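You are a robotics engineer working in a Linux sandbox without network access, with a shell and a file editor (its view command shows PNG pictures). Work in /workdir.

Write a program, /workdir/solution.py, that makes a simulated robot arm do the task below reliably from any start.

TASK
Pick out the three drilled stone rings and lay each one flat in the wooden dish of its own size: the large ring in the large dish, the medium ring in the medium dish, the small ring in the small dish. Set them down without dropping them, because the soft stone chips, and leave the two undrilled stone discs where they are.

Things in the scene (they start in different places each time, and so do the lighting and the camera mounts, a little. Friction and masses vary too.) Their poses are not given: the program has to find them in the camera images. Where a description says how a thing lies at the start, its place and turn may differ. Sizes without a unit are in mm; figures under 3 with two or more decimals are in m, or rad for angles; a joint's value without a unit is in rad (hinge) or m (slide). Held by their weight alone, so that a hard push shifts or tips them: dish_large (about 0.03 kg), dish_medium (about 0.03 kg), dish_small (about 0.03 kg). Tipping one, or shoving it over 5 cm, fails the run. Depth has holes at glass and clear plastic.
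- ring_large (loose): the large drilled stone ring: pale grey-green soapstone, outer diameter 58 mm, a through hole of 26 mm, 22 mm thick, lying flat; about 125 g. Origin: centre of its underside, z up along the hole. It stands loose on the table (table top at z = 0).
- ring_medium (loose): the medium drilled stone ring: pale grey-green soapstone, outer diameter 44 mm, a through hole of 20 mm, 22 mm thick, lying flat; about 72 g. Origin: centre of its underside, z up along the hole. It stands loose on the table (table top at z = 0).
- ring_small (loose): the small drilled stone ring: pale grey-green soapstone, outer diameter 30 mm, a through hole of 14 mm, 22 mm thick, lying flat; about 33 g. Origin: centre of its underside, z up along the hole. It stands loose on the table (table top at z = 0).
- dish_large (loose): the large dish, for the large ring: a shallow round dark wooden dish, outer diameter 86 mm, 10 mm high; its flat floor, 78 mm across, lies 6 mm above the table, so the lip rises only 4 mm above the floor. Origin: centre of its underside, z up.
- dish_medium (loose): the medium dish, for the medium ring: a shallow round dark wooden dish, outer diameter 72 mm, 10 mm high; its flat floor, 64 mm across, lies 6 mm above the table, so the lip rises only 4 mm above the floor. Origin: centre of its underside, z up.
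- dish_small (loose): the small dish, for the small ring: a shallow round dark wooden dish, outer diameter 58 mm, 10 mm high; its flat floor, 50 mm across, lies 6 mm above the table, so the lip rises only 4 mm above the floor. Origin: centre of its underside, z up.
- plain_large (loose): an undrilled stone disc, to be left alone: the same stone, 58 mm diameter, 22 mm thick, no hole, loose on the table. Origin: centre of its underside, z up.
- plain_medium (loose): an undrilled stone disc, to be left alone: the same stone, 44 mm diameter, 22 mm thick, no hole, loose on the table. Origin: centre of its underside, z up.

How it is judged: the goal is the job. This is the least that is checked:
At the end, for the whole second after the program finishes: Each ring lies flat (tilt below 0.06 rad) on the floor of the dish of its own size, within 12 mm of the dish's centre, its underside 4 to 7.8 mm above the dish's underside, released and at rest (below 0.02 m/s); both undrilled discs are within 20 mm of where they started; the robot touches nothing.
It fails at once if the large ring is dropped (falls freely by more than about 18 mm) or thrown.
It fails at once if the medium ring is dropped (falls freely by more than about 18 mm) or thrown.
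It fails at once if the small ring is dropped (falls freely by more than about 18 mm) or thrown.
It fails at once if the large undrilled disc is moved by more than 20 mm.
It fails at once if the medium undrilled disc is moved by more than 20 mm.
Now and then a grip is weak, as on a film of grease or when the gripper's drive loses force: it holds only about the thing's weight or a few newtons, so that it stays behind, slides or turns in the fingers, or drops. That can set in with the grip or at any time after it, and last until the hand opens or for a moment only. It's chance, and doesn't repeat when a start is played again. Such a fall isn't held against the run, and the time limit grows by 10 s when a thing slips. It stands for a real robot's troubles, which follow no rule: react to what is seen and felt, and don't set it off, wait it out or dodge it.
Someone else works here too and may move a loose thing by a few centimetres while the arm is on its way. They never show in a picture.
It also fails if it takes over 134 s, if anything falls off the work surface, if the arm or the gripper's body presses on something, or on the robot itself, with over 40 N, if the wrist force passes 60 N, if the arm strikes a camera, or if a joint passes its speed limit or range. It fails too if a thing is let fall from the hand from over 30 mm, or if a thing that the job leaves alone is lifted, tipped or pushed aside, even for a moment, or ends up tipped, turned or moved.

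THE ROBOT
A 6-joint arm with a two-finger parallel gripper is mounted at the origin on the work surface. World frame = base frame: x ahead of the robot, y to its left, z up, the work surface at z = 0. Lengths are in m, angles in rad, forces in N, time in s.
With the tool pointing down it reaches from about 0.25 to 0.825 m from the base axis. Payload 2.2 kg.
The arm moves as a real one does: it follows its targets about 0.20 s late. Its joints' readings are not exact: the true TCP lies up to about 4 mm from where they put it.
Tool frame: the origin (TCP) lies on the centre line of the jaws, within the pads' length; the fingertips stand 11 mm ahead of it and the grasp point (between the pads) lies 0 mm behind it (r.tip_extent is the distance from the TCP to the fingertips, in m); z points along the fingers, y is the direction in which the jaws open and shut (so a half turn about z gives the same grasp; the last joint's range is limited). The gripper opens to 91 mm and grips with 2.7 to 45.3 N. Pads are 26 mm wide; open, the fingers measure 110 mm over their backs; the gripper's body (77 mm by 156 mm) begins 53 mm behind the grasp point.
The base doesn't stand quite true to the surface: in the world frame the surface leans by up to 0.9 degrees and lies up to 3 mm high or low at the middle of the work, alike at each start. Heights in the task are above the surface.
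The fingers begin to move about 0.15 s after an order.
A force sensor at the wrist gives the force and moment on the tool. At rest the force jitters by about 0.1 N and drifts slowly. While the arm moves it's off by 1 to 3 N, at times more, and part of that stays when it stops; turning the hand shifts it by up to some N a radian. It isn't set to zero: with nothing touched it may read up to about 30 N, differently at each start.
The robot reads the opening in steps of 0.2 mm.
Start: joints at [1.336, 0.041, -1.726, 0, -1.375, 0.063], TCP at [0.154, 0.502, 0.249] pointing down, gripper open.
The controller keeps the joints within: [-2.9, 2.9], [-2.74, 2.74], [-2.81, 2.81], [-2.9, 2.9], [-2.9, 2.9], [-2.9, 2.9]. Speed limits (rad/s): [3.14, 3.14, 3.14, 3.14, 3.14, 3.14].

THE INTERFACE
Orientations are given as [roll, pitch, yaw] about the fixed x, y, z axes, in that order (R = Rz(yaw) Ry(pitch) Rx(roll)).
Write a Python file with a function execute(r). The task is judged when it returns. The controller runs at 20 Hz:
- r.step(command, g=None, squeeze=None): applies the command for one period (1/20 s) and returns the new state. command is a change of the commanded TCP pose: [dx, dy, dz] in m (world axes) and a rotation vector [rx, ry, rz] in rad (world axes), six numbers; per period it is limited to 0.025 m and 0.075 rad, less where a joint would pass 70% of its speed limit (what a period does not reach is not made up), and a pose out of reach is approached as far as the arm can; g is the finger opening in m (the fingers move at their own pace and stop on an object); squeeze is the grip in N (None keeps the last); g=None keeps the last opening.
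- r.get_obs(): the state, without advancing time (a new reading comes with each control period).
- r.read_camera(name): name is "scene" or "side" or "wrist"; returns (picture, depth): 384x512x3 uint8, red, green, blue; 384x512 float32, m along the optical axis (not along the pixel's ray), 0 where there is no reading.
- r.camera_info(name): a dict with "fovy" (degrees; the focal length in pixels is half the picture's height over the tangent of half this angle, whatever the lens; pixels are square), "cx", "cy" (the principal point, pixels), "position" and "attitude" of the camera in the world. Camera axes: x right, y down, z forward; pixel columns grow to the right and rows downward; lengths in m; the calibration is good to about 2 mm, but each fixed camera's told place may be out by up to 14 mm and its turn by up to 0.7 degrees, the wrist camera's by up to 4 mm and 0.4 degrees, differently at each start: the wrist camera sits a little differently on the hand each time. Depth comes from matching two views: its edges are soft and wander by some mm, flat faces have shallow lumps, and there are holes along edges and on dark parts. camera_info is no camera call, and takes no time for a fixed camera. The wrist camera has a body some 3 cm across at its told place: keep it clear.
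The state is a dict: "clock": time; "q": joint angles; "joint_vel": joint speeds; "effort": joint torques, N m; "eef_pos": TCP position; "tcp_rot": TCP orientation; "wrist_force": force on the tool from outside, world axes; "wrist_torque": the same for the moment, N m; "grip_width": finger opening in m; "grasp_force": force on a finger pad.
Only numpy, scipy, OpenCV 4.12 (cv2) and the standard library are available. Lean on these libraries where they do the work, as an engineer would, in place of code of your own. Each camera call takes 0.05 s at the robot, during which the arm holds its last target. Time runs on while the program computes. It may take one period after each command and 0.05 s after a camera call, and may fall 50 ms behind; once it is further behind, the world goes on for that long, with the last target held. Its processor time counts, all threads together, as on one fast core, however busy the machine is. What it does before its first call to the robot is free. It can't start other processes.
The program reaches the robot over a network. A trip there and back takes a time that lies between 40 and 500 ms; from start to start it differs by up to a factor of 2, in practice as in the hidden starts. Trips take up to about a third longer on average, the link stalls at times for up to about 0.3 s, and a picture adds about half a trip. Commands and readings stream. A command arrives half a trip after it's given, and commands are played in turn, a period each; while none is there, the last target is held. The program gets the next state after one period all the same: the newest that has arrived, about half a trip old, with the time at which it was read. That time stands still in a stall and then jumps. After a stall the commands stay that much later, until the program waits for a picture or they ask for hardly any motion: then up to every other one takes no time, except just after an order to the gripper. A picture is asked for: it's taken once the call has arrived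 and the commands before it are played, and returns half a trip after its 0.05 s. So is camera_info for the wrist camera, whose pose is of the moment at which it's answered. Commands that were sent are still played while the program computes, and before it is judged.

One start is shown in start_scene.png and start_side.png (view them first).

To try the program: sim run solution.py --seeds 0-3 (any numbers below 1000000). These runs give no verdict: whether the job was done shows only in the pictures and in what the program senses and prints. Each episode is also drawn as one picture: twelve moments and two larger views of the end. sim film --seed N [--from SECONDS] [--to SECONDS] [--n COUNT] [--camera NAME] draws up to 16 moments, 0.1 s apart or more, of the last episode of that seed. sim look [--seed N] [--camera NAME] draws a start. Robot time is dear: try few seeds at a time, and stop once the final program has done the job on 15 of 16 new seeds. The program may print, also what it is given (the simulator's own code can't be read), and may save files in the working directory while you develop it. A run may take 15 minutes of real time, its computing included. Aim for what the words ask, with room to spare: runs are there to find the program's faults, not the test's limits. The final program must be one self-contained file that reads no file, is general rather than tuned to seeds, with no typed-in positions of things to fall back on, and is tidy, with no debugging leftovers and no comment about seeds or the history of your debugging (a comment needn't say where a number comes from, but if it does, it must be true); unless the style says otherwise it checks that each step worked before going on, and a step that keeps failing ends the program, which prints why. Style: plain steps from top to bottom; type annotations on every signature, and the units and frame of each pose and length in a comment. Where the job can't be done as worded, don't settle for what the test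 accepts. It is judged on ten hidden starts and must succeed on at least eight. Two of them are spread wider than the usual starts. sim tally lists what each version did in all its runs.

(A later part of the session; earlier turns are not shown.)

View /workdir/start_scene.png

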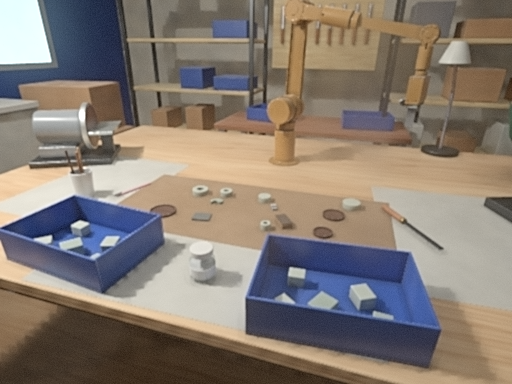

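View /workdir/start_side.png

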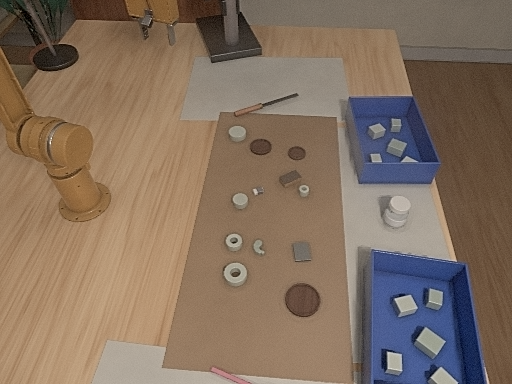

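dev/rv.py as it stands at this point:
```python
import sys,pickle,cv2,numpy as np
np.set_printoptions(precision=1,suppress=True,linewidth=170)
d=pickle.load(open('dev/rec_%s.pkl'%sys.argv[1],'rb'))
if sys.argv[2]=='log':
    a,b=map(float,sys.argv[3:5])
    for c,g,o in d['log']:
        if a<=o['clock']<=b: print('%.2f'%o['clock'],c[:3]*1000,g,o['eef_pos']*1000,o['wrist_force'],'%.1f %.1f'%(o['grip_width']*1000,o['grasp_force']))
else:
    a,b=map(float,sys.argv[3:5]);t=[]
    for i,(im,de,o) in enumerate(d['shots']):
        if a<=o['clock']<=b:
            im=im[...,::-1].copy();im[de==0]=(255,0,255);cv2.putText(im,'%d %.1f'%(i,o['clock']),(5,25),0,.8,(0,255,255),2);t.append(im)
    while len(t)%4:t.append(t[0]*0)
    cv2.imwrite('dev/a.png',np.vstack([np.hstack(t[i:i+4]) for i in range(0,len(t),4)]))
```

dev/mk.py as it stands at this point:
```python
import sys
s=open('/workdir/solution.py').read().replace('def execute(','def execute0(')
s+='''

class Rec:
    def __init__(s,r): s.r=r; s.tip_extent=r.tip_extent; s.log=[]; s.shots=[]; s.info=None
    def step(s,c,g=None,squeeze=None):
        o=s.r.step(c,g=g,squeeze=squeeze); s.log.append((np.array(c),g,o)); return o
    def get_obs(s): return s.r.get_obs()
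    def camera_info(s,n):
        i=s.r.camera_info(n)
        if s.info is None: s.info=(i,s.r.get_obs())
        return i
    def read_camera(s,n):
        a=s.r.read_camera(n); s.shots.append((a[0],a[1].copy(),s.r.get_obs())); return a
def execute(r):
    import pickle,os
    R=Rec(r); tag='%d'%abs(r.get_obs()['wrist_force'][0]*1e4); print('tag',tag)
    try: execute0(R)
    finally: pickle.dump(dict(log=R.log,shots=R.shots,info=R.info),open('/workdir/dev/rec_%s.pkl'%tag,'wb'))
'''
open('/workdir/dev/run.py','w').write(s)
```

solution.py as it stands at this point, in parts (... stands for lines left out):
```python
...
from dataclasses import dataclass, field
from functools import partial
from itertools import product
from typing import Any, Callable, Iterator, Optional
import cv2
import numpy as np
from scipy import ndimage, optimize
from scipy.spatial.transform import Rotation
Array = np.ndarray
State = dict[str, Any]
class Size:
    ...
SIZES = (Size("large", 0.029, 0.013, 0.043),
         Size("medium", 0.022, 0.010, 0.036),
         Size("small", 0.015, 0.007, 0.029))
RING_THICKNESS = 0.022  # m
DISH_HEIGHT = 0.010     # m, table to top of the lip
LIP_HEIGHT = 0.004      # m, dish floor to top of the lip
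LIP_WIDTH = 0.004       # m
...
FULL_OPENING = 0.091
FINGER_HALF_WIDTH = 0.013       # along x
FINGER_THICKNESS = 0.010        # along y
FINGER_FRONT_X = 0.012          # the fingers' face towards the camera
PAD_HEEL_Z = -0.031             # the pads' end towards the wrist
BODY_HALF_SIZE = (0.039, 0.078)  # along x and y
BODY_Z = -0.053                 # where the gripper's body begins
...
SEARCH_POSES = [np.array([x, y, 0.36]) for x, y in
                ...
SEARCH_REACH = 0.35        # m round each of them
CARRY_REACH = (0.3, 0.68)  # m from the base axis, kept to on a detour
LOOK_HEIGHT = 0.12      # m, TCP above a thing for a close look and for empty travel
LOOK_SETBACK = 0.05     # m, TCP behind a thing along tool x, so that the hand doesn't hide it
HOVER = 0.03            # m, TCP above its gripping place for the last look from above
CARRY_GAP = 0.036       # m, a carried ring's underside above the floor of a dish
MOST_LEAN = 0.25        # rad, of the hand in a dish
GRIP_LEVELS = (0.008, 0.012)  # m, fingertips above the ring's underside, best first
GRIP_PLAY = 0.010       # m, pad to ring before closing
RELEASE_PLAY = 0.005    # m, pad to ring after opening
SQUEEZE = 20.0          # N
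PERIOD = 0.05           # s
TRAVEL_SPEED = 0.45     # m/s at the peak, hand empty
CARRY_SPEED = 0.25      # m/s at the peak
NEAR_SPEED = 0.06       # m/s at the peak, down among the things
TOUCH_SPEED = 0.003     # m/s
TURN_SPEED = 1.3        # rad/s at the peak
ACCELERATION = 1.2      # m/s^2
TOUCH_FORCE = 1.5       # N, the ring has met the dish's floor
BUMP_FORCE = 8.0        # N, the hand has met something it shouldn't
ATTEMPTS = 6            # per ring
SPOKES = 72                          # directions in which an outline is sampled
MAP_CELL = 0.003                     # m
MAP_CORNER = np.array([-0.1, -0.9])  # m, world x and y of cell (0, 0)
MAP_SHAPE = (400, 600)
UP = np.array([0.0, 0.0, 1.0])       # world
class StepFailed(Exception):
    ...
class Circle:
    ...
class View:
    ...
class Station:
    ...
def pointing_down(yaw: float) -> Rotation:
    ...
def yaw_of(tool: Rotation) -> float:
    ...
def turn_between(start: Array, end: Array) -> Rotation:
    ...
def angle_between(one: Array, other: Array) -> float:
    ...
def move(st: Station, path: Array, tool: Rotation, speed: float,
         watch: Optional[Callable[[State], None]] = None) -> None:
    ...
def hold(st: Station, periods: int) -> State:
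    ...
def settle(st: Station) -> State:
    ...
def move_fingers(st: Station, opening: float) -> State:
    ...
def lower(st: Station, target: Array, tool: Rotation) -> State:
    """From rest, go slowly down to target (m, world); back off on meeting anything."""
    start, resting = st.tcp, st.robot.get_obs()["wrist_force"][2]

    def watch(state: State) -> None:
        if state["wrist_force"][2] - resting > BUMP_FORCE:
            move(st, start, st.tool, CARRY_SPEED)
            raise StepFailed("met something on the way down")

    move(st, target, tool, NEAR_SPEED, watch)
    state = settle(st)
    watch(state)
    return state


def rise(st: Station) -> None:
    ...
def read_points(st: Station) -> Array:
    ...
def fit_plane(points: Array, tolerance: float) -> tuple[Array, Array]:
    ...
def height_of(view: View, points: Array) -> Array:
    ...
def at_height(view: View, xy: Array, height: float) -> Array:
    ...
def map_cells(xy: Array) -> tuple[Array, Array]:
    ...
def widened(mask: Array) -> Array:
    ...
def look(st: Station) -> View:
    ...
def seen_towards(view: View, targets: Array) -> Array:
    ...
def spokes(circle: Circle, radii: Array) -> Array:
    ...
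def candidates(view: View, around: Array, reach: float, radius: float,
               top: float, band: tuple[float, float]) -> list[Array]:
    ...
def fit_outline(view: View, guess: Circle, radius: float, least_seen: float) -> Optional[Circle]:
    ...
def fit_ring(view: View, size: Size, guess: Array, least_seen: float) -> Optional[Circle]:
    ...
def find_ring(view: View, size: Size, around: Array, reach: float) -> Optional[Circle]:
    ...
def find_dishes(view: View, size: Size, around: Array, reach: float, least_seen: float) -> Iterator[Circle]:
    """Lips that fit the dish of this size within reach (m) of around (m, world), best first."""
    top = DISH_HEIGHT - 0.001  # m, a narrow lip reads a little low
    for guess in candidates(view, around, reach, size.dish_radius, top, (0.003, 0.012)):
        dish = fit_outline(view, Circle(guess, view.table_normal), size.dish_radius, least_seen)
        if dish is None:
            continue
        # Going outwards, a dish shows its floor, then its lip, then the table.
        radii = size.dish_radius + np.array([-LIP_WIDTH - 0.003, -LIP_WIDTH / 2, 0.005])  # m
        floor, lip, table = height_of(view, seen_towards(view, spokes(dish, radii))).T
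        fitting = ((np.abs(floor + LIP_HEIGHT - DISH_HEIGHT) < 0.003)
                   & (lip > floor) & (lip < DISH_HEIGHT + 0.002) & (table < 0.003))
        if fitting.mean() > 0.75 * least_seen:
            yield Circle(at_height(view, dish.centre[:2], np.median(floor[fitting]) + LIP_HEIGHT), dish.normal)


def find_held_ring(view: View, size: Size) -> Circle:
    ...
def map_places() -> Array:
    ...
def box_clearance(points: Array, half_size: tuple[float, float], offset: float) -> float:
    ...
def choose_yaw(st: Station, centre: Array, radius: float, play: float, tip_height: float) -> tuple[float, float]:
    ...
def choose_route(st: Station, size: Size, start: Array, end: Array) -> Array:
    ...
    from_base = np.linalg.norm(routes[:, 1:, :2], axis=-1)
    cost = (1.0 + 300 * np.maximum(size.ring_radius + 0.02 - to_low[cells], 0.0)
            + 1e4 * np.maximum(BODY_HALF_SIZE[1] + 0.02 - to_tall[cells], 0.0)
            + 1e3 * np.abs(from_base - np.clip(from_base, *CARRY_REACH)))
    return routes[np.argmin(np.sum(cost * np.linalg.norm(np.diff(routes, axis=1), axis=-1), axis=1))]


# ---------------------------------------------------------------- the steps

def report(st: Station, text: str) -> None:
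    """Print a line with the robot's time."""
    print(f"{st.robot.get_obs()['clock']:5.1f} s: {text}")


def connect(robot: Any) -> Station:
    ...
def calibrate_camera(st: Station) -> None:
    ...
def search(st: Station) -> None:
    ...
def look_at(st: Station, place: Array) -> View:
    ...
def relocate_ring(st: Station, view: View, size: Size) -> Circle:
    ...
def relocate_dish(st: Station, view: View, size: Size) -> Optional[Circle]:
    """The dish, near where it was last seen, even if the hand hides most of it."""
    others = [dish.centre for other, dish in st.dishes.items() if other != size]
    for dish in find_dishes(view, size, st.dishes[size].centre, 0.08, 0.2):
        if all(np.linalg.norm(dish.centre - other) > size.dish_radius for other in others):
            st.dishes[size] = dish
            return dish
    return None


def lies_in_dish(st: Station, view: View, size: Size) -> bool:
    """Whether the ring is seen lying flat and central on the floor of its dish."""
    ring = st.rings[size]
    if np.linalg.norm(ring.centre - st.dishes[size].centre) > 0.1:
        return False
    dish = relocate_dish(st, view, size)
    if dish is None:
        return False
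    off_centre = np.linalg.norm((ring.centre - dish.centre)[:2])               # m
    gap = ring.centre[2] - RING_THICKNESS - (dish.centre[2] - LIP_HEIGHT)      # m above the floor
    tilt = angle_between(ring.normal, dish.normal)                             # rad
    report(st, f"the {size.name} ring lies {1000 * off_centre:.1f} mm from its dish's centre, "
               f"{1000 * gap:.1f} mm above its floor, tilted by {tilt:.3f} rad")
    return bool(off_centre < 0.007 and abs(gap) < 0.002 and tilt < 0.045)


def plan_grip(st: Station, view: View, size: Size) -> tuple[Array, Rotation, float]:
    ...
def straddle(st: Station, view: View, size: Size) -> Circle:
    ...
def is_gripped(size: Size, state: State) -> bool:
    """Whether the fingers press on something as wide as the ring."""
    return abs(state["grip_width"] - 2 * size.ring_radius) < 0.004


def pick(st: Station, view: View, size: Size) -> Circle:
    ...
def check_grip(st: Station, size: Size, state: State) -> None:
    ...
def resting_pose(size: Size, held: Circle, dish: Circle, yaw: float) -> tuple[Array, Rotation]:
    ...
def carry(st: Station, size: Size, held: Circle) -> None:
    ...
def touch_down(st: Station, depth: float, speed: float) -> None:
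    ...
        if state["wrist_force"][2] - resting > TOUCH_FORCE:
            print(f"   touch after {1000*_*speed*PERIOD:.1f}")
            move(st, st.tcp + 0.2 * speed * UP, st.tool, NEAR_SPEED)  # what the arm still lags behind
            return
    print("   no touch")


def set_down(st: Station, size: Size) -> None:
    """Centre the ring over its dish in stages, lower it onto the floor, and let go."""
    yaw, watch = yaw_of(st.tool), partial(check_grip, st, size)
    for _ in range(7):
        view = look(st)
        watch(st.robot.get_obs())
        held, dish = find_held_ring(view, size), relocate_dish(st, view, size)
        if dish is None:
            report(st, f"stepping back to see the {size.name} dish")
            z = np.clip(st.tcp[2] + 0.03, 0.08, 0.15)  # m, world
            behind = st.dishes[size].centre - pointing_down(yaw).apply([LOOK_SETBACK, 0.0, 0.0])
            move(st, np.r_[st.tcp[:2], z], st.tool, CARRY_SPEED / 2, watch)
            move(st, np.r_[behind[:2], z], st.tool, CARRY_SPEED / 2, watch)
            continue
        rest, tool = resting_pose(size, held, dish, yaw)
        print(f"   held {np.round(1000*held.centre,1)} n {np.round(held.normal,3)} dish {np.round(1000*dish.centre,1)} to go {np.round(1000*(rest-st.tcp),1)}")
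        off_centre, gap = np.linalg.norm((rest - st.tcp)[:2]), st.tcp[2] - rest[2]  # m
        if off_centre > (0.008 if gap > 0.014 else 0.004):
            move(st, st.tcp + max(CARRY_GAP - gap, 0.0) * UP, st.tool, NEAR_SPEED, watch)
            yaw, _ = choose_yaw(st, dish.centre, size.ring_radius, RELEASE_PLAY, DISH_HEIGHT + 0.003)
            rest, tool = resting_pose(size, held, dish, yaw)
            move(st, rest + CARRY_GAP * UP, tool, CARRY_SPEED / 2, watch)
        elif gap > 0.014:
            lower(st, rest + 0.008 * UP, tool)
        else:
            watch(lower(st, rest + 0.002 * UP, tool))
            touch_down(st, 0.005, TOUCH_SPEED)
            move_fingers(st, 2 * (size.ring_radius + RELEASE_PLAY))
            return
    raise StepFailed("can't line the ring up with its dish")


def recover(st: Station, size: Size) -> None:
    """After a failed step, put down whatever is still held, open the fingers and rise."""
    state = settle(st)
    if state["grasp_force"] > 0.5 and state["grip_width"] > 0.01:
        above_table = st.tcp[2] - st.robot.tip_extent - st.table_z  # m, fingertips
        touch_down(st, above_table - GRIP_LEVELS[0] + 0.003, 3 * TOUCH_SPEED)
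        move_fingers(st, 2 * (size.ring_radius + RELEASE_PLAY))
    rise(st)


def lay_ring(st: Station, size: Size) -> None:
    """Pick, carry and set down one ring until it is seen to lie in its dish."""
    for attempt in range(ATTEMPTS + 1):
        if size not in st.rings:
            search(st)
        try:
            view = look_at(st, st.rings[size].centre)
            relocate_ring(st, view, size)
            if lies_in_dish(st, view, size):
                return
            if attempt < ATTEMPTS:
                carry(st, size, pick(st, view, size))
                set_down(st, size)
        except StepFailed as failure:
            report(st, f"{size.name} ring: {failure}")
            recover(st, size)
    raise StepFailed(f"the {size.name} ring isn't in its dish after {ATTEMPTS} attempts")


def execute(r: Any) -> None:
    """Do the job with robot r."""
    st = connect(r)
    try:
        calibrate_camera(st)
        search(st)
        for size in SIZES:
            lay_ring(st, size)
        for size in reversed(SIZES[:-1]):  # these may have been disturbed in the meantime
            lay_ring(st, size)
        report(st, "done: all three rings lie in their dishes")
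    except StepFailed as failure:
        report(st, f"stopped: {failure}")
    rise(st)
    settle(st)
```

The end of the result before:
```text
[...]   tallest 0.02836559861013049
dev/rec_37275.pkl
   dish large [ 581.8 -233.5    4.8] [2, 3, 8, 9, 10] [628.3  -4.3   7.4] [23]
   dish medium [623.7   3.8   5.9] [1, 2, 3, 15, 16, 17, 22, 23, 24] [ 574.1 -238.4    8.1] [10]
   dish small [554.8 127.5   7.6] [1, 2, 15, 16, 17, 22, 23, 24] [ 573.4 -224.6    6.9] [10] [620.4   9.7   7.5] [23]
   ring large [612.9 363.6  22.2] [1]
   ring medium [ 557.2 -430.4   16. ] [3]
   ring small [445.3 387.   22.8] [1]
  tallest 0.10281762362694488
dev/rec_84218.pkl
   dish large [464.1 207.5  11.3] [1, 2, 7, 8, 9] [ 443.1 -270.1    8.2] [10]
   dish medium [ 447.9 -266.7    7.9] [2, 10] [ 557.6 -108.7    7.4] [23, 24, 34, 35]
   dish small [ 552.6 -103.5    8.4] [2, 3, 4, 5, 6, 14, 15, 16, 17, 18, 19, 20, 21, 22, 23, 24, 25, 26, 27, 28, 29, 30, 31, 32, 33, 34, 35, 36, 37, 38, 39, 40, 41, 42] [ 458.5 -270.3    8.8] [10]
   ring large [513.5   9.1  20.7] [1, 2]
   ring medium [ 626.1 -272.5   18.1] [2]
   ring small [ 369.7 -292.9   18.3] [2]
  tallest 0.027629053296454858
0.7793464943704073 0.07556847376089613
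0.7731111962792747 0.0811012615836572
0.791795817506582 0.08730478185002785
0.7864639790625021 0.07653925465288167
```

```bash
cd /workdir; python3 dev/rv.py 2788 log 14 27 | awk 'NR%4==0'
```

```text
14.32 [0. 0. 0.] None [483.4 193.   19.3] [ -0.2  -2.5 -10.1] 78.0 0.0
14.52 [0. 0. 0.] None [483.3 192.9  19.1] [ -0.3  -2.8 -10.3] 78.0 0.0
15.11 [0. 0. 0.] None [483.3 192.9  18.9] [ -0.3  -2.6 -10.3] 78.0 0.0
15.31 [0. 0. 0.] None [483.3 192.9  18.9] [ -0.2  -2.7 -10.2] 77.2 0.0
15.65 [0. 0. 0.] None [483.3 192.9  18.9] [ -0.4  -2.5 -10.4] 58.4 20.0
15.84 [0.  0.  1.3] None [483.3 192.9  18.9] [ -0.4  -2.7 -10.3] 58.4 20.0
16.04 [0. 0. 0.] None [483.  192.8  19.2] [ -0.1  -2.8 -11.4] 58.4 20.0
16.39 [0. 0. 0.] None [482.  192.1  25. ] [ -0.3  -3.  -11.3] 58.4 20.0
16.79 [0.  0.  4.5] None [481.9 192.   25.8] [ -0.2  -2.8 -11.5] 58.4 20.0
17.11 [0.  0.  4.5] None [482.6 192.3  26.4] [ -0.2  -2.5 -11.6] 58.4 20.0
17.31 [-1.  -0.4  0. ] None [482.9 192.5  34.2] [ -0.3  -2.6 -11.3] 58.4 20.0
17.52 [-3.4 -1.4  0. ] None [483.8 193.   52.6] [ -0.3  -2.6 -11.1] 56.4 15.6
17.72 [-5.4 -2.4  0. ] None [483.7 192.9  60.9] [ -0.5  -3.1 -11.7] 56.4 15.6
17.91 [-7.1 -3.4  0. ] None [477.1 189.8  63.6] [ -0.4  -3.2 -10.8] 56.4 15.6
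18.11 [-8.1 -4.9  0. ] None [456.7 180.6  61.5] [  0.1  -2.1 -11.4] 56.4 15.6
18.31 [-7.4 -7.7  0. ] None [432.4 169.6  61.6] [  0.6  -2.3 -10.9] 56.4 15.6
18.51 [ -1.2 -11.5   0. ] None [402.2 155.   61.8] [  0.5  -1.4 -12.3] 56.4 15.6
18.71 [  4.7 -11.2   0. ] None [372.8 131.5  62. ] [ -0.6  -2.  -11. ] 56.4 15.6
18.91 [  5.7 -11.    0. ] None [355.8  94.3  61.9] [  0.1  -2.6 -12. ] 56.4 15.6
18.97 [  4.2 -11.5   0. ] None [355.3  81.8  61.8] [ -0.7  -2.  -12. ] 56.4 15.6
19.32 [  0.8 -11.7   0. ] None [371.8   7.8  59.2] [ -0.4  -2.8 -11.4] 56.4 15.6
19.52 [ -1.6 -10.8   0. ] None [389.2 -30.   59.5] [ -0.2  -3.4 -11.6] 56.4 15.6
19.72 [-1.3 -9.7  0. ] None [402.2 -74.4  59.6] [ -0.5  -3.9 -11.2] 56.4 15.6
19.90 [-0.1 -8.3  0. ] None [ 404.2 -115.9   59.6] [ -1.8  -2.1 -11.4] 56.4 15.6
20.12 [ 0.6 -6.4  0. ] None [ 399.5 -161.5   59.7] [  0.1  -2.5 -11.2] 56.4 15.6
20.31 [ 0.6 -4.2  0. ] None [ 396.6 -197.4   59.8] [  0.2  -3.3 -10.9] 56.4 15.6
20.51 [ 0.2 -1.7  0. ] None [ 397.4 -229.6   60. ] [ -1.7  -2.5 -11.8] 56.4 15.6
20.72 [0. 0. 0.] None [ 402.3 -257.5   60.7] [  0.   -2.4 -11.6] 56.4 15.6
21.10 [0. 0. 0.] None [ 404.9 -278.6   60.6] [ -0.2  -2.5 -11.3] 56.4 15.6
21.60 [-0.  -0.1 -0.4] None [ 405.1 -280.    60.7] [ -0.6  -2.7 -11.2] 56.4 15.6
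21.82 [-0.2 -0.3 -2.6] None [ 405.1 -280.1   60.6] [ -0.2  -2.8 -11.2] 56.4 15.6
22.02 [-0.2 -0.3 -2.6] None [ 404.3 -280.2   57.8] [ -0.2  -3.3 -11. ] 56.4 15.6
22.21 [-0.  -0.1 -0.4] None [ 406.2 -282.7   50.6] [ -0.2  -2.9 -10.7] 56.4 15.6
22.42 [0. 0. 0.] None [ 406.  -284.1   41.5] [ -0.4  -3.2 -11.1] 56.4 15.6
22.75 [0. 0. 0.] None [ 404.  -283.3   36.6] [ -0.5  -2.9 -11.2] 56.4 15.6
22.96 [0. 0. 0.] None [ 403.7 -283.2   36.2] [ -0.7  -2.8 -11.4] 56.4 15.6
23.53 [-0.1  0.2 -2.1] None [ 403.6 -283.1   36. ] [ -0.3  -2.9 -11.1] 56.4 15.6
23.73 [0. 0. 0.] None [ 403.6 -283.2   34.5] [ -0.   -2.8 -10.7] 56.4 15.6
24.07 [0. 0. 0.] None [ 403.1 -282.4   30. ] [ -0.3  -2.8 -11.1] 56.4 15.6
24.24 [-0.  -0.  -0.2] None [ 403.2 -282.4   30. ] [ -0.3  -2.6 -11. ] 56.4 15.6
24.48 [-0.  -0.  -0.2] None [ 403.2 -282.4   29.8] [ -0.4  -2.7 -10.9] 56.4 15.6
24.68 [-0.  -0.  -0.2] None [ 403.1 -282.4   29.3] [ -0.3  -2.8 -11.1] 56.4 15.6
24.88 [-0.  -0.  -0.2] None [ 403.1 -282.4   28.8] [ -0.2  -2.9 -10.9] 56.4 15.6
25.08 [-0.  -0.  -0.2] None [ 403.1 -282.4   28.2] [ -0.2  -2.9 -11.1] 56.4 15.6
25.27 [0.  0.  0.3] None [ 403.3 -282.5   27.9] [-0.7 -2.7 -8.6] 56.4 15.6
25.48 [0. 0. 0.] None [ 403.4 -282.6   27.4] [-0.9 -2.6 -8.7] 56.4 15.6
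25.82 [0. 0. 0.] None [ 403.3 -282.6   27.4] [ -0.4  -2.9 -10.3] 67.8 0.0
26.01 [0.  0.  1.5] None [ 403.3 -282.6   27.4] [ -0.5  -2.8 -10.3] 68.0 0.0
26.21 [0. 0. 3.] None [ 403.3 -282.6   27.4] [ -0.3  -3.  -10. ] 68.0 0.0
26.42 [0.  0.  0.6] None [ 401.7 -281.5   31.1] [ -0.1  -2.5 -10.3] 68.0 0.0
26.62 [0.  0.  6.5] None [ 400.1 -280.5   40.1] [ -0.1  -3.  -10.2] 68.0 0.0
26.81 [0.  0.  8.1] None [ 400.8 -280.9   49.8] [-1.2 -3.6 -9.9] 68.0 0.0
```

```bash
cd /workdir; python3 - <<'E'
s=open('solution.py').read()
a=s.index("    others = [dish.centre");b=s.index("def lies_in_dish")
s=s[:a]+'''    last = st.dishes[size].centre
    others = [dish.centre for other, dish in st.dishes.items() if other != size]
    found = [dish for dish in find_dishes(view, size, last, 0.08, 0.2)
             if all(np.linalg.norm(dish.centre - other) > size.dish_radius + 0.01 for other in others)]
    if not found:
        return None
    st.dishes[size] = min(found, key=lambda dish: np.linalg.norm(dish.centre - last))
    return st.dishes[size]


'''+s[b:]
s=s.replace('''    """Whether the fingers press on something as wide as the ring."""
    return abs(state["grip_width"] - 2 * size.ring_radius) < 0.004''','''    """Whether the fingers stand as far apart as the ring is wide."""
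    return abs(state["grip_width"] - 2 * size.ring_radius) < 0.005''')
s=s.replace('''        if dish is None:
            report(st, f"stepping back to see the {size.name} dish")
            z = np.clip(st.tcp[2] + 0.03, 0.08, 0.15)  # m, world
            behind = st.dishes[size].centre - pointing_down(yaw).apply([LOOK_SETBACK, 0.0, 0.0])
            move(st, np.r_[st.tcp[:2], z], st.tool, CARRY_SPEED / 2, watch)
            move(st, np.r_[behind[:2], z], st.tool, CARRY_SPEED / 2, watch)
            continue
''','''        if dish is None:
            held, dish = step_back(st, size)
''')
s=s.replace('''def set_down(''','''def step_back(st: Station, size: Size) -> tuple[Circle, Circle]:
    """Look past the held ring for a dish that it hides; returns ring (tool frame) and dish (world)."""
    report(st, f"stepping back to see the {size.name} dish")
    watch = partial(check_grip, st, size)
    for setback, z in ((LOOK_SETBACK, 0.07), (2 * LOOK_SETBACK, 0.09)):  # m along tool x; m, world
        behind = st.dishes[size].centre - st.tool.apply([setback, 0.0, 0.0])
        move(st, np.r_[st.tcp[:2], z], st.tool, CARRY_SPEED / 2, watch)
        move(st, np.r_[behind[:2], z], st.tool, CARRY_SPEED / 2, watch)
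        view = look(st)
        watch(st.robot.get_obs())
        dish = relocate_dish(st, view, size)
        if dish is not None:
            return find_held_ring(view, size), dish
    del st.dishes[size]
    raise StepFailed("the dish isn't where it was last seen")


def set_down(''')
s=s.replace("    for _ in range(7):\n        view = look(st)","    for _ in range(6):\n        view = look(st)")
a=s.index("def recover(");b=s.index("def lay_ring")
s=s[:a]+'''def recover(st: Station, size: Size) -> None:
    """After a failed step, put a ring that is still held down on the table, and rise."""
    state = settle(st)
    if is_gripped(size, state) or (state["grasp_force"] > 1.0 and state["grip_width"] > 0.01):
        resting_z = st.table_z + GRIP_LEVELS[0] + st.robot.tip_extent  # m, world, TCP
        if np.linalg.norm(st.tcp[:2] - st.picked_at[:2]) > 0.01:
            spot = choose_free_spot(st, size.ring_radius + 0.03)
            clear_z = max(st.tcp[2], resting_z + CARRY_GAP + 0.01)
            move(st, np.r_[st.tcp[:2], clear_z], st.tool, CARRY_SPEED / 2)
            move(st, np.r_[spot, clear_z], st.tool, CARRY_SPEED / 2)
            move(st, np.r_[spot, resting_z + 0.025], st.tool, NEAR_SPEED)
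            st.rings[size] = Circle(np.r_[spot, RING_THICKNESS], UP)
            settle(st)
        touch_down(st, st.tcp[2] - resting_z + 0.003, 2 * TOUCH_SPEED)
        move_fingers(st, 2 * (size.ring_radius + RELEASE_PLAY))
    rise(st)


'''+s[b:]
s=s.replace("        if np.linalg.norm(st.tcp[:2] - st.picked_at[:2]) > 0.01:","        if st.carrying:")
s=s.replace("    state = settle(st)\n    if is_gripped","    state = settle(st)\n    if is_gripped")
s=s.replace("def recover(st: Station, size: Size) -> None:\n    \"\"\"After a failed step, put a ring that is still held down on the table, and rise.\"\"\"",
 "def recover(st: Station, size: Size, picked_from: Array) -> None:\n    \"\"\"After a failed step, put down a ring that is still held, and rise.\n\n    It goes back to picked_from (m, world) if it is still there, else to a free spot.\n    \"\"\"")
s=s.replace("        if st.carrying:","        if np.linalg.norm(st.tcp[:2] - picked_from[:2]) > 0.01:")
s=s.replace("def recover(st: Station, size: Size, picked_from: Array)","def recover(st: Station, size: Size, picked_from: Array)")
a=s.index("def lay_ring");b=s.index("def execute")
s=s[:a]+'''def lay_ring(st: Station, size: Size) -> None:
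    """Pick, carry and set down one ring until it is seen to lie in its dish."""
    for attempt in range(ATTEMPTS + 1):
        if size not in st.rings or size not in st.dishes:
            search(st)
        lifted = False
        try:
            view = look_at(st, st.rings[size].centre)
            relocate_ring(st, view, size)
            if lies_in_dish(st, view, size):
                return
            if attempt < ATTEMPTS:
                held = pick(st, view, size)
                lifted = True
                carry(st, size, held)
                set_down(st, size)
        except StepFailed as failure:
            report(st, f"{size.name} ring: {failure}")
            recover(st, size, lifted)
    raise StepFailed(f"the {size.name} ring isn't in its dish after {ATTEMPTS} attempts")


'''+s[b:]
s=s.replace("picked_from: Array)","lifted: bool)").replace("It goes back to picked_from (m, world) if it is still there, else to a free spot.","A ring that was lifted away goes to a free spot on the table, any other back where it lay.").replace("        if np.linalg.norm(st.tcp[:2] - picked_from[:2]) > 0.01:","        if lifted:")
s=s.replace('''# ---------------------------------------------------------------- the steps''','''def choose_free_spot(st: Station, room: float) -> Array:
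    """The place (x and y, m, world) nearest the TCP with this much room (m) all round."""
    places = map_places()
    from_base = np.linalg.norm(places, axis=-1)
    free = places[(MAP_CELL * ndimage.distance_transform_edt(st.heights < 0.004) > room)
                  & (from_base > CARRY_REACH[0]) & (from_base < CARRY_REACH[1])]
    return free[np.linalg.norm(free - st.tcp[:2], axis=1).argmin()]


# ---------------------------------------------------------------- the steps''')
open('solution.py','w').write(s)
E
cat > dev/mkf.py <<'E'
# builds a fault-injection variant of the recorded program
import sys,subprocess
subprocess.run(['python3','/workdir/dev/mk.py'])
s=open('/workdir/dev/run.py').read()
F={'A':'''
# large: set down on the lip; medium: gripped askew; small: dish belief off by 45 mm
once=set()
_rp=resting_pose
def resting_pose(size,held,dish,yaw):
    p,t=_rp(size,held,dish,yaw)
    if size.name=='large' and 'L' not in once: p=p+np.array([0.0,0.018,0.003])
    return p,t
_sd=set_down
def set_down(st,size):
    _sd(st,size)
    if size.name=='large': once.add('L')
_pg=plan_grip
def plan_grip(st,view,size):
    p,t,o=_pg(st,view,size)
    if size.name=='medium': t=t*Rotation.from_rotvec([0,0.35,0]);p=p+.002*UP
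    return p,t,o
_c=carry
def carry(st,size,held):
    if size.name=='small' and 'S' not in once:
        once.add('S');d=st.dishes[size];st.dishes[size]=Circle(d.centre+st.tool.apply([.045,0,0]),d.normal)
    _c(st,size,held)
''','B':'''
# large: dish belief far off; small: set down on the lip; medium: fingers loosen in transit
once=set()
_rp=resting_pose
def resting_pose(size,held,dish,yaw):
    p,t=_rp(size,held,dish,yaw)
    if size.name=='small' and 'L' not in once: p=p+np.array([0.022,0.022,0.004])
    return p,t
_sd=set_down
def set_down(st,size):
    _sd(st,size)
    if size.name=='small': once.add('L')
_c=carry
def carry(st,size,held):
    if size.name=='large' and 'S' not in once:
        once.add('S');d=st.dishes[size];st.dishes[size]=Circle(d.centre+np.array([0,-.15*np.sign(d.centre[1]),0]),d.normal)
    _c(st,size,held)
''','C':'''
# fingers loosen in transit, once for each ring
once={}
_cg=check_grip
def check_grip(st,size,state):
    once[size]=once.get(size,0)+1
    if once[size]==32: st.robot.step(np.zeros(6),g=2*size.ring_radius+.001)
    if once[size]==36: st.robot.step(np.zeros(6),g=0.0)
    _cg(st,size,state)
'''}
for k,v in F.items(): open('/workdir/dev/fault%s.py'%k,'w').write(s+v)
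E
python3 dev/mkf.py; sim run dev/faultA.py --seeds 4;sim run dev/faultB.py --seeds 6; sim run dev/faultC.py --seeds 8
```

```text
seed 4: ran (89.97 s, 1.86 s of it while the program computed)
  peaks (forces smoothed over 0.04 s; joint_speed as a share of its limit): {'wrist_N': 8.3, 'joint_speed': 0.45}
  printed:
    tag 84218
      0.4 s: camera mounting corrected by [-2.8 -0.1 -3.2] mm
       held [-0.3  0.1 -3.4] lying [-0.4 -0.3 -3.3] n [-0.    -0.001 -1.   ]
       held [-0.2 -0.1 -3.4] n [-0.001 -0.002 -1.   ] dish [463.7 207.5  10.2] to go [ -1.1  -0.8 -38.2]
       held [-0.1  0.  -3.3] n [-0.001 -0.    -1.   ] dish [464.  207.5  10.1] to go [ 0.1 -0.6 -8.2]
       touch after 2.1
     26.4 s: the large ring lies 16.0 mm from its dish's centre, 3.0 mm above its floor, tilted by 0.103 rad
       held [-2.2 -0.1 -0.2] lying [-2.2  0.  -1.8] n [ 0.011  0.    -1.   ]
       held [-2.1 -0.  -0.1] n [ 0.01   0.003 -1.   ] dish [463.7 206.3  10.3] to go [ -1.6  -2.  -38.7]
       held [-2.2  0.2 -0.1] n [ 0.01   0.002 -1.   ] dish [463.7 206.3  10.3] to go [ 0.4  0.1 -7. ]
       touch after 2.9
     42.1 s: the large ring lies 0.9 mm from its dish's centre, -0.2 mm above its floor, tilted by 0.003 rad
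       held [ 1.1  0.  -1.6] lying [ 1.2  0.4 -1.5] n [ 0.342 -0.004 -0.94 ]
       held [ 1.1  0.3 -1.6] n [ 0.342 -0.006 -0.94 ] dish [ 447.6 -270.6    7. ] to go [ -1.4  -1.4 -38.1]
       held [ 1.2  0.1 -1.6] n [ 0.341 -0.003 -0.94 ] dish [ 448.1 -270.4    6.9] to go [ 0.9 -0.1 -8.1]
       touch after 3.6
     62.2 s: the medium ring lies 0.7 mm from its dish's centre, -0.2 mm above its floor, tilted by 0.005 rad
       held [-0.2 -0.4 -3.7] lying [-0.2  0.6 -3.7] n [ 0.003 -0.001 -1.   ]
       held [-0.2 -0.3 -3.7] n [ 0.006  0.001 -1.   ] dish [ 554.  -104.9    8.2] to go [-38.7 -24.5 -38.6]
       held [ 0.  -0.2 -3.7] n [ 0.006 -0.    -1.   ] dish [ 553.1 -105.9    8. ] to go [ -1.5  -2.  -36.2]
       held [-0.2 -0.1 -3.7] n [ 0.009 -0.002 -1.   ] dish [ 553.1 -105.8    7.9] to go [ 0.5  0.3 -8.1]
       touch after 2.9
     83.2 s: the small ring lies 0.7 mm from its dish's centre, -0.1 mm above its floor, tilted by 0.010 rad
     85.3 s: the medium ring lies 0.8 mm from its dish's centre, -0.2 mm above its floor, tilted by 0.007 rad
     88.0 s: the large ring lies 0.8 mm from its dish's centre, -0.3 mm above its floor, tilted by 0.002 rad
     88.0 s: done: all three rings lie in their dishes
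seed 4 drawn, picture: /workdir/pics/film_15_4.png
1 run
seed 6: stopped at 134.01 s: out of time (134.01 s, 1.98 s of it while the program computed)
  peaks (forces smoothed over 0.04 s; joint_speed as a share of its limit): {'wrist_N': 27.98, 'joint_speed': 0.35}
  printed:
    Traceback (most recent call last):
      File "/workdir/dev/faultB.py", line 806, in execute
        try: execute0(R)
             ~~~~~~~~^^^
      File "/workdir/dev/faultB.py", line 782, in execute0
        lay_ring(st, size)
        ~~~~~~~~^^^^^^^^^^
      File "/workdir/dev/faultB.py", line 768, in lay_ring
        set_down(st, size)
        ~~~~~~~~^^^^^^^^^^
      File "/workdir/dev/faultB.py", line 818, in set_down
        _sd(st,size)
        ~~~^^^^^^^^^
      File "/workdir/dev/faultB.py", line 721, in set_down
        move(st, rest + CARRY_GAP * UP, tool, CARRY_SPEED / 2, watch)
        ~~~~^^^^^^^^^^^^^^^^^^^^^^^^^^^^^^^^^^^^^^^^^^^^^^^^^^^^^^^^^
      File "/workdir/dev/faultB.py", line 160, in move
        state = st.robot.step(np.r_[point - st.tcp, turn * gain])
      File "/workdir/dev/faultB.py", line 795, in step
        o=s.r.step(c,g=g,squeeze=squeeze); s.log.append((np.array(c),g,o)); return o
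    Over: ended
    
    During handling of the above exception, another exception occurred:
    
    Traceback (most recent call last):
      File "/workdir/dev/faultB.py", line 807, in execute
        finally: pickle.dump(dict(log=R.log,shots=R.shots,info=R.info),open('/workdir/dev/rec_%s.pkl'%tag,'wb'))
                 ~~~~~~~~~~~^^^^^^^^^^^^^^^^^^^^^^^^^^^^^^^^^^^^^^^^^^^^^^^^^^^^^^^^^^^^^^^^^^^^^^^^^^^^^^^^^^^^
    OSError: [Errno 27] File too large
    tag 37240
      0.2 s: camera mounting corrected by [-1.5 -1.2  2.4] mm
       held [ 0.2 -0.  -3.8] lying [ 0.1 -0.1 -3.8] n [ 0.003  0.002 -1.   ]
     20.9 s: stepping back to see the large dish
     24.3 s: large ring: the dish isn't where it was last seen
       touch after 27.9
       held [ 0.1 -0.1 -3.6] lying [-0.   0.3 -3.6] n [ 0.004 -0.002 -1.   ]
       held [ 0.2  0.  -3.6] n [ 0.005 -0.002 -1.   ] dish [ 360.1 -316.3    6.7] to go [ -2.   -0.9 -38.1]
       held [ 0.2  0.  -3.6] n [ 0.004 -0.002 -1.   ] dish [ 360.1 -316.3    6.7] to go [-0.7  0.5 -7.8]
       touch after 2.6
     58.0 s: the large ring lies 0.3 mm from its dish's centre, 0.1 mm above its floor, tilted by 0.007 rad
       held [ 0.4  0.1 -3.8] lying [ 0.3 -0.1 -3.8] n [-0.002 -0.002 -1.   ]
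       held [ 0.6  0.  -3.8] n [-0.001  0.    -1.   ] dish [524.9  63.2   8.8] to go [ -0.9  -0.6 -36.3]
       held [ 0.4  0.1 -3.8] n [-0.    -0.001 -1.   ] dish [525.1  62.9   8.8] to go [ 0.1 -1.1 -8.1]
       touch after 2.7
     76.1 s: the medium ring lies 0.5 mm from its dish's centre, -0.1 mm above its floor, tilted by 0.004 rad
       held [-0.4  0.4 -2.9] lying [-0.7  0.3 -2.9] n [-0.002  0.    -1.   ]
     86.6 s: stepping back to see the small dish
       held [-0.4  0.2 -2.9] n [ 0.004 -0.001 -1.   ] dish [554.5 292.   10.1] to go [ 70.1  36.2 -40.5]
     90.4 s: stepping back to see the small dish
       held [-0.4  0.3 -3. ] n [-0.002 -0.    -1.   ] dish [554.5 291.9  10.3] to go [ 69.5  37.1 -40.6]
     94.4 s: stepping back to see the small dish
       held [-0.4  0.3 -2.9] n [ 0.006  0.009 -1.   ] dish [554.6 291.9  10.1] to go [ 69.4  37.6 -40.7]
     98.4 s: stepping back to see the small dish
       held [-0.5  0.1 -2.9] n [ 0.001  0.002 -1.   ] dish [554.6 292.   10.2] to go [ 69.3  37.8 -40.7]
    102.3 s: stepping back to see the small dish
       held [-0.4  0.4 -2.9] n [ 0.002 -0.003 -1.   ] dish [554.5 291.9  10.2] to go [ 69.5  37.2 -40.6]
    106.1 s: stepping back to see the small dish
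       held [-0.4  0.5 -2.9] n [ 0.001  0.002 -1.   ] dish [554.5 292.   10.2] to go [ 69.5  37.4 -40.6]
    109.1 s: small ring: can't line the ring up with its dish
       touch after 27.9
    119.8 s: the small ring lies 75.2 mm from its dish's centre, -5.4 mm above its floor, tilted by 0.014 rad
       held [-0.2  0.3 -3.3] lying [-0.3  0.2 -3.2] n [-0.002  0.006 -1.   ]
    127.6 s: stepping back to see the small dish
       held [ 0.1  0.2 -3.3] n [-0.002  0.001 -1.   ] dish [554.7 291.6  10.2] to go [ 58.1  55.1 -40.9]
    131.4 s: stepping back to see the small dish
       held [-0.1  0.3 -3.3] n [ 0.001  0.001 -1.   ] dish [554.7 291.5  10.2] to go [ 58.2  55.6 -41. ]
seed 6 drawn, picture: /workdir/pics/film_16_6.png
1 run
seed 8: ran (109.25 s, 2.05 s of it while the program computed)
  peaks (forces smoothed over 0.04 s; joint_speed as a share of its limit): {'wrist_N': 6.59, 'joint_speed': 0.43}; upsets: ['ring_large was moved 16 mm at 11.3 s']
  printed:
    tag 1511
      0.3 s: camera mounting corrected by [-0.6  1.4  0.7] mm
       held [ 0.9  0.2 -3.6] lying [ 0.4  0.2 -4. ] n [-0.    -0.003 -1.   ]
     20.9 s: large ring: the ring slipped out of the fingers
       held [ 0.3  0.3 -3.4] lying [ 0.3  0.1 -3.4] n [ 0.008  0.001 -1.   ]
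       held [ 0.5  0.  -3.4] n [ 0.009 -0.002 -1.   ] dish [ 451.3 -258.1    6.8] to go [ -1.6  -0.8 -38. ]
       held [ 0.4  0.1 -3.4] n [ 0.008 -0.001 -1.   ] dish [ 451.3 -258.2    6.7] to go [-0.2  0.3 -8.1]
       touch after 3.0
     41.6 s: the large ring lies 0.5 mm from its dish's centre, 0.0 mm above its floor, tilted by 0.003 rad
       held [ 0.2  0.2 -3.8] lying [ 0.1 -0.4 -3.8] n [-0.     0.004 -1.   ]
     52.7 s: medium ring: the ring slipped out of the fingers
       held [ 0.3  0.2 -3.2] lying [ 0.3  0.9 -3.2] n [ 0.001 -0.    -1.   ]
       held [ 0.4  0.1 -3.2] n [ 0.003  0.    -1.   ] dish [ 630.3 -153.2    7. ] to go [  0.4  -0.8 -38.4]
       held [ 0.3  0.2 -3.2] n [ 0.002  0.002 -1.   ] dish [ 630.5 -153.     7.1] to go [ 0.3  1.2 -7.8]
       touch after 3.0
     71.3 s: the medium ring lies 0.4 mm from its dish's centre, -0.1 mm above its floor, tilted by 0.008 rad
       held [-0.2  0.2 -3.5] lying [-0.2  0.5 -3.5] n [ 0.001 -0.008 -1.   ]
     82.3 s: small ring: the ring slipped out of the fingers
       held [ 0.2  0.1 -3.7] lying [ 0.1 -0.1 -3.7] n [-0.001  0.002 -1.   ]
       held [ 0.3 -0.  -3.6] n [ 0.003  0.002 -1.   ] dish [714.6  12.8   7.8] to go [  0.9   1.2 -37.6]
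       held [ 0.2 -0.2 -3.7] n [-0.001  0.002 -1.   ] dish [714.5  12.7   8. ] to go [-0.3 -0.4 -7.8]
       touch after 2.9
    103.4 s: the small ring lies 0.8 mm from its dish's centre, -0.1 mm above its floor, tilted by 0.010 rad
    105.4 s: the medium ring lies 0.6 mm from its dish's centre, -0.0 mm above its floor, tilted by 0.006 rad
    107.4 s: the large ring lies 0.4 mm from its dish's centre, -0.1 mm above its floor, tilted by 0.005 rad
    107.4 s: done: all three rings lie in their dishes
seed 8 drawn, picture: /workdir/pics/film_17_8.png
1 run
```

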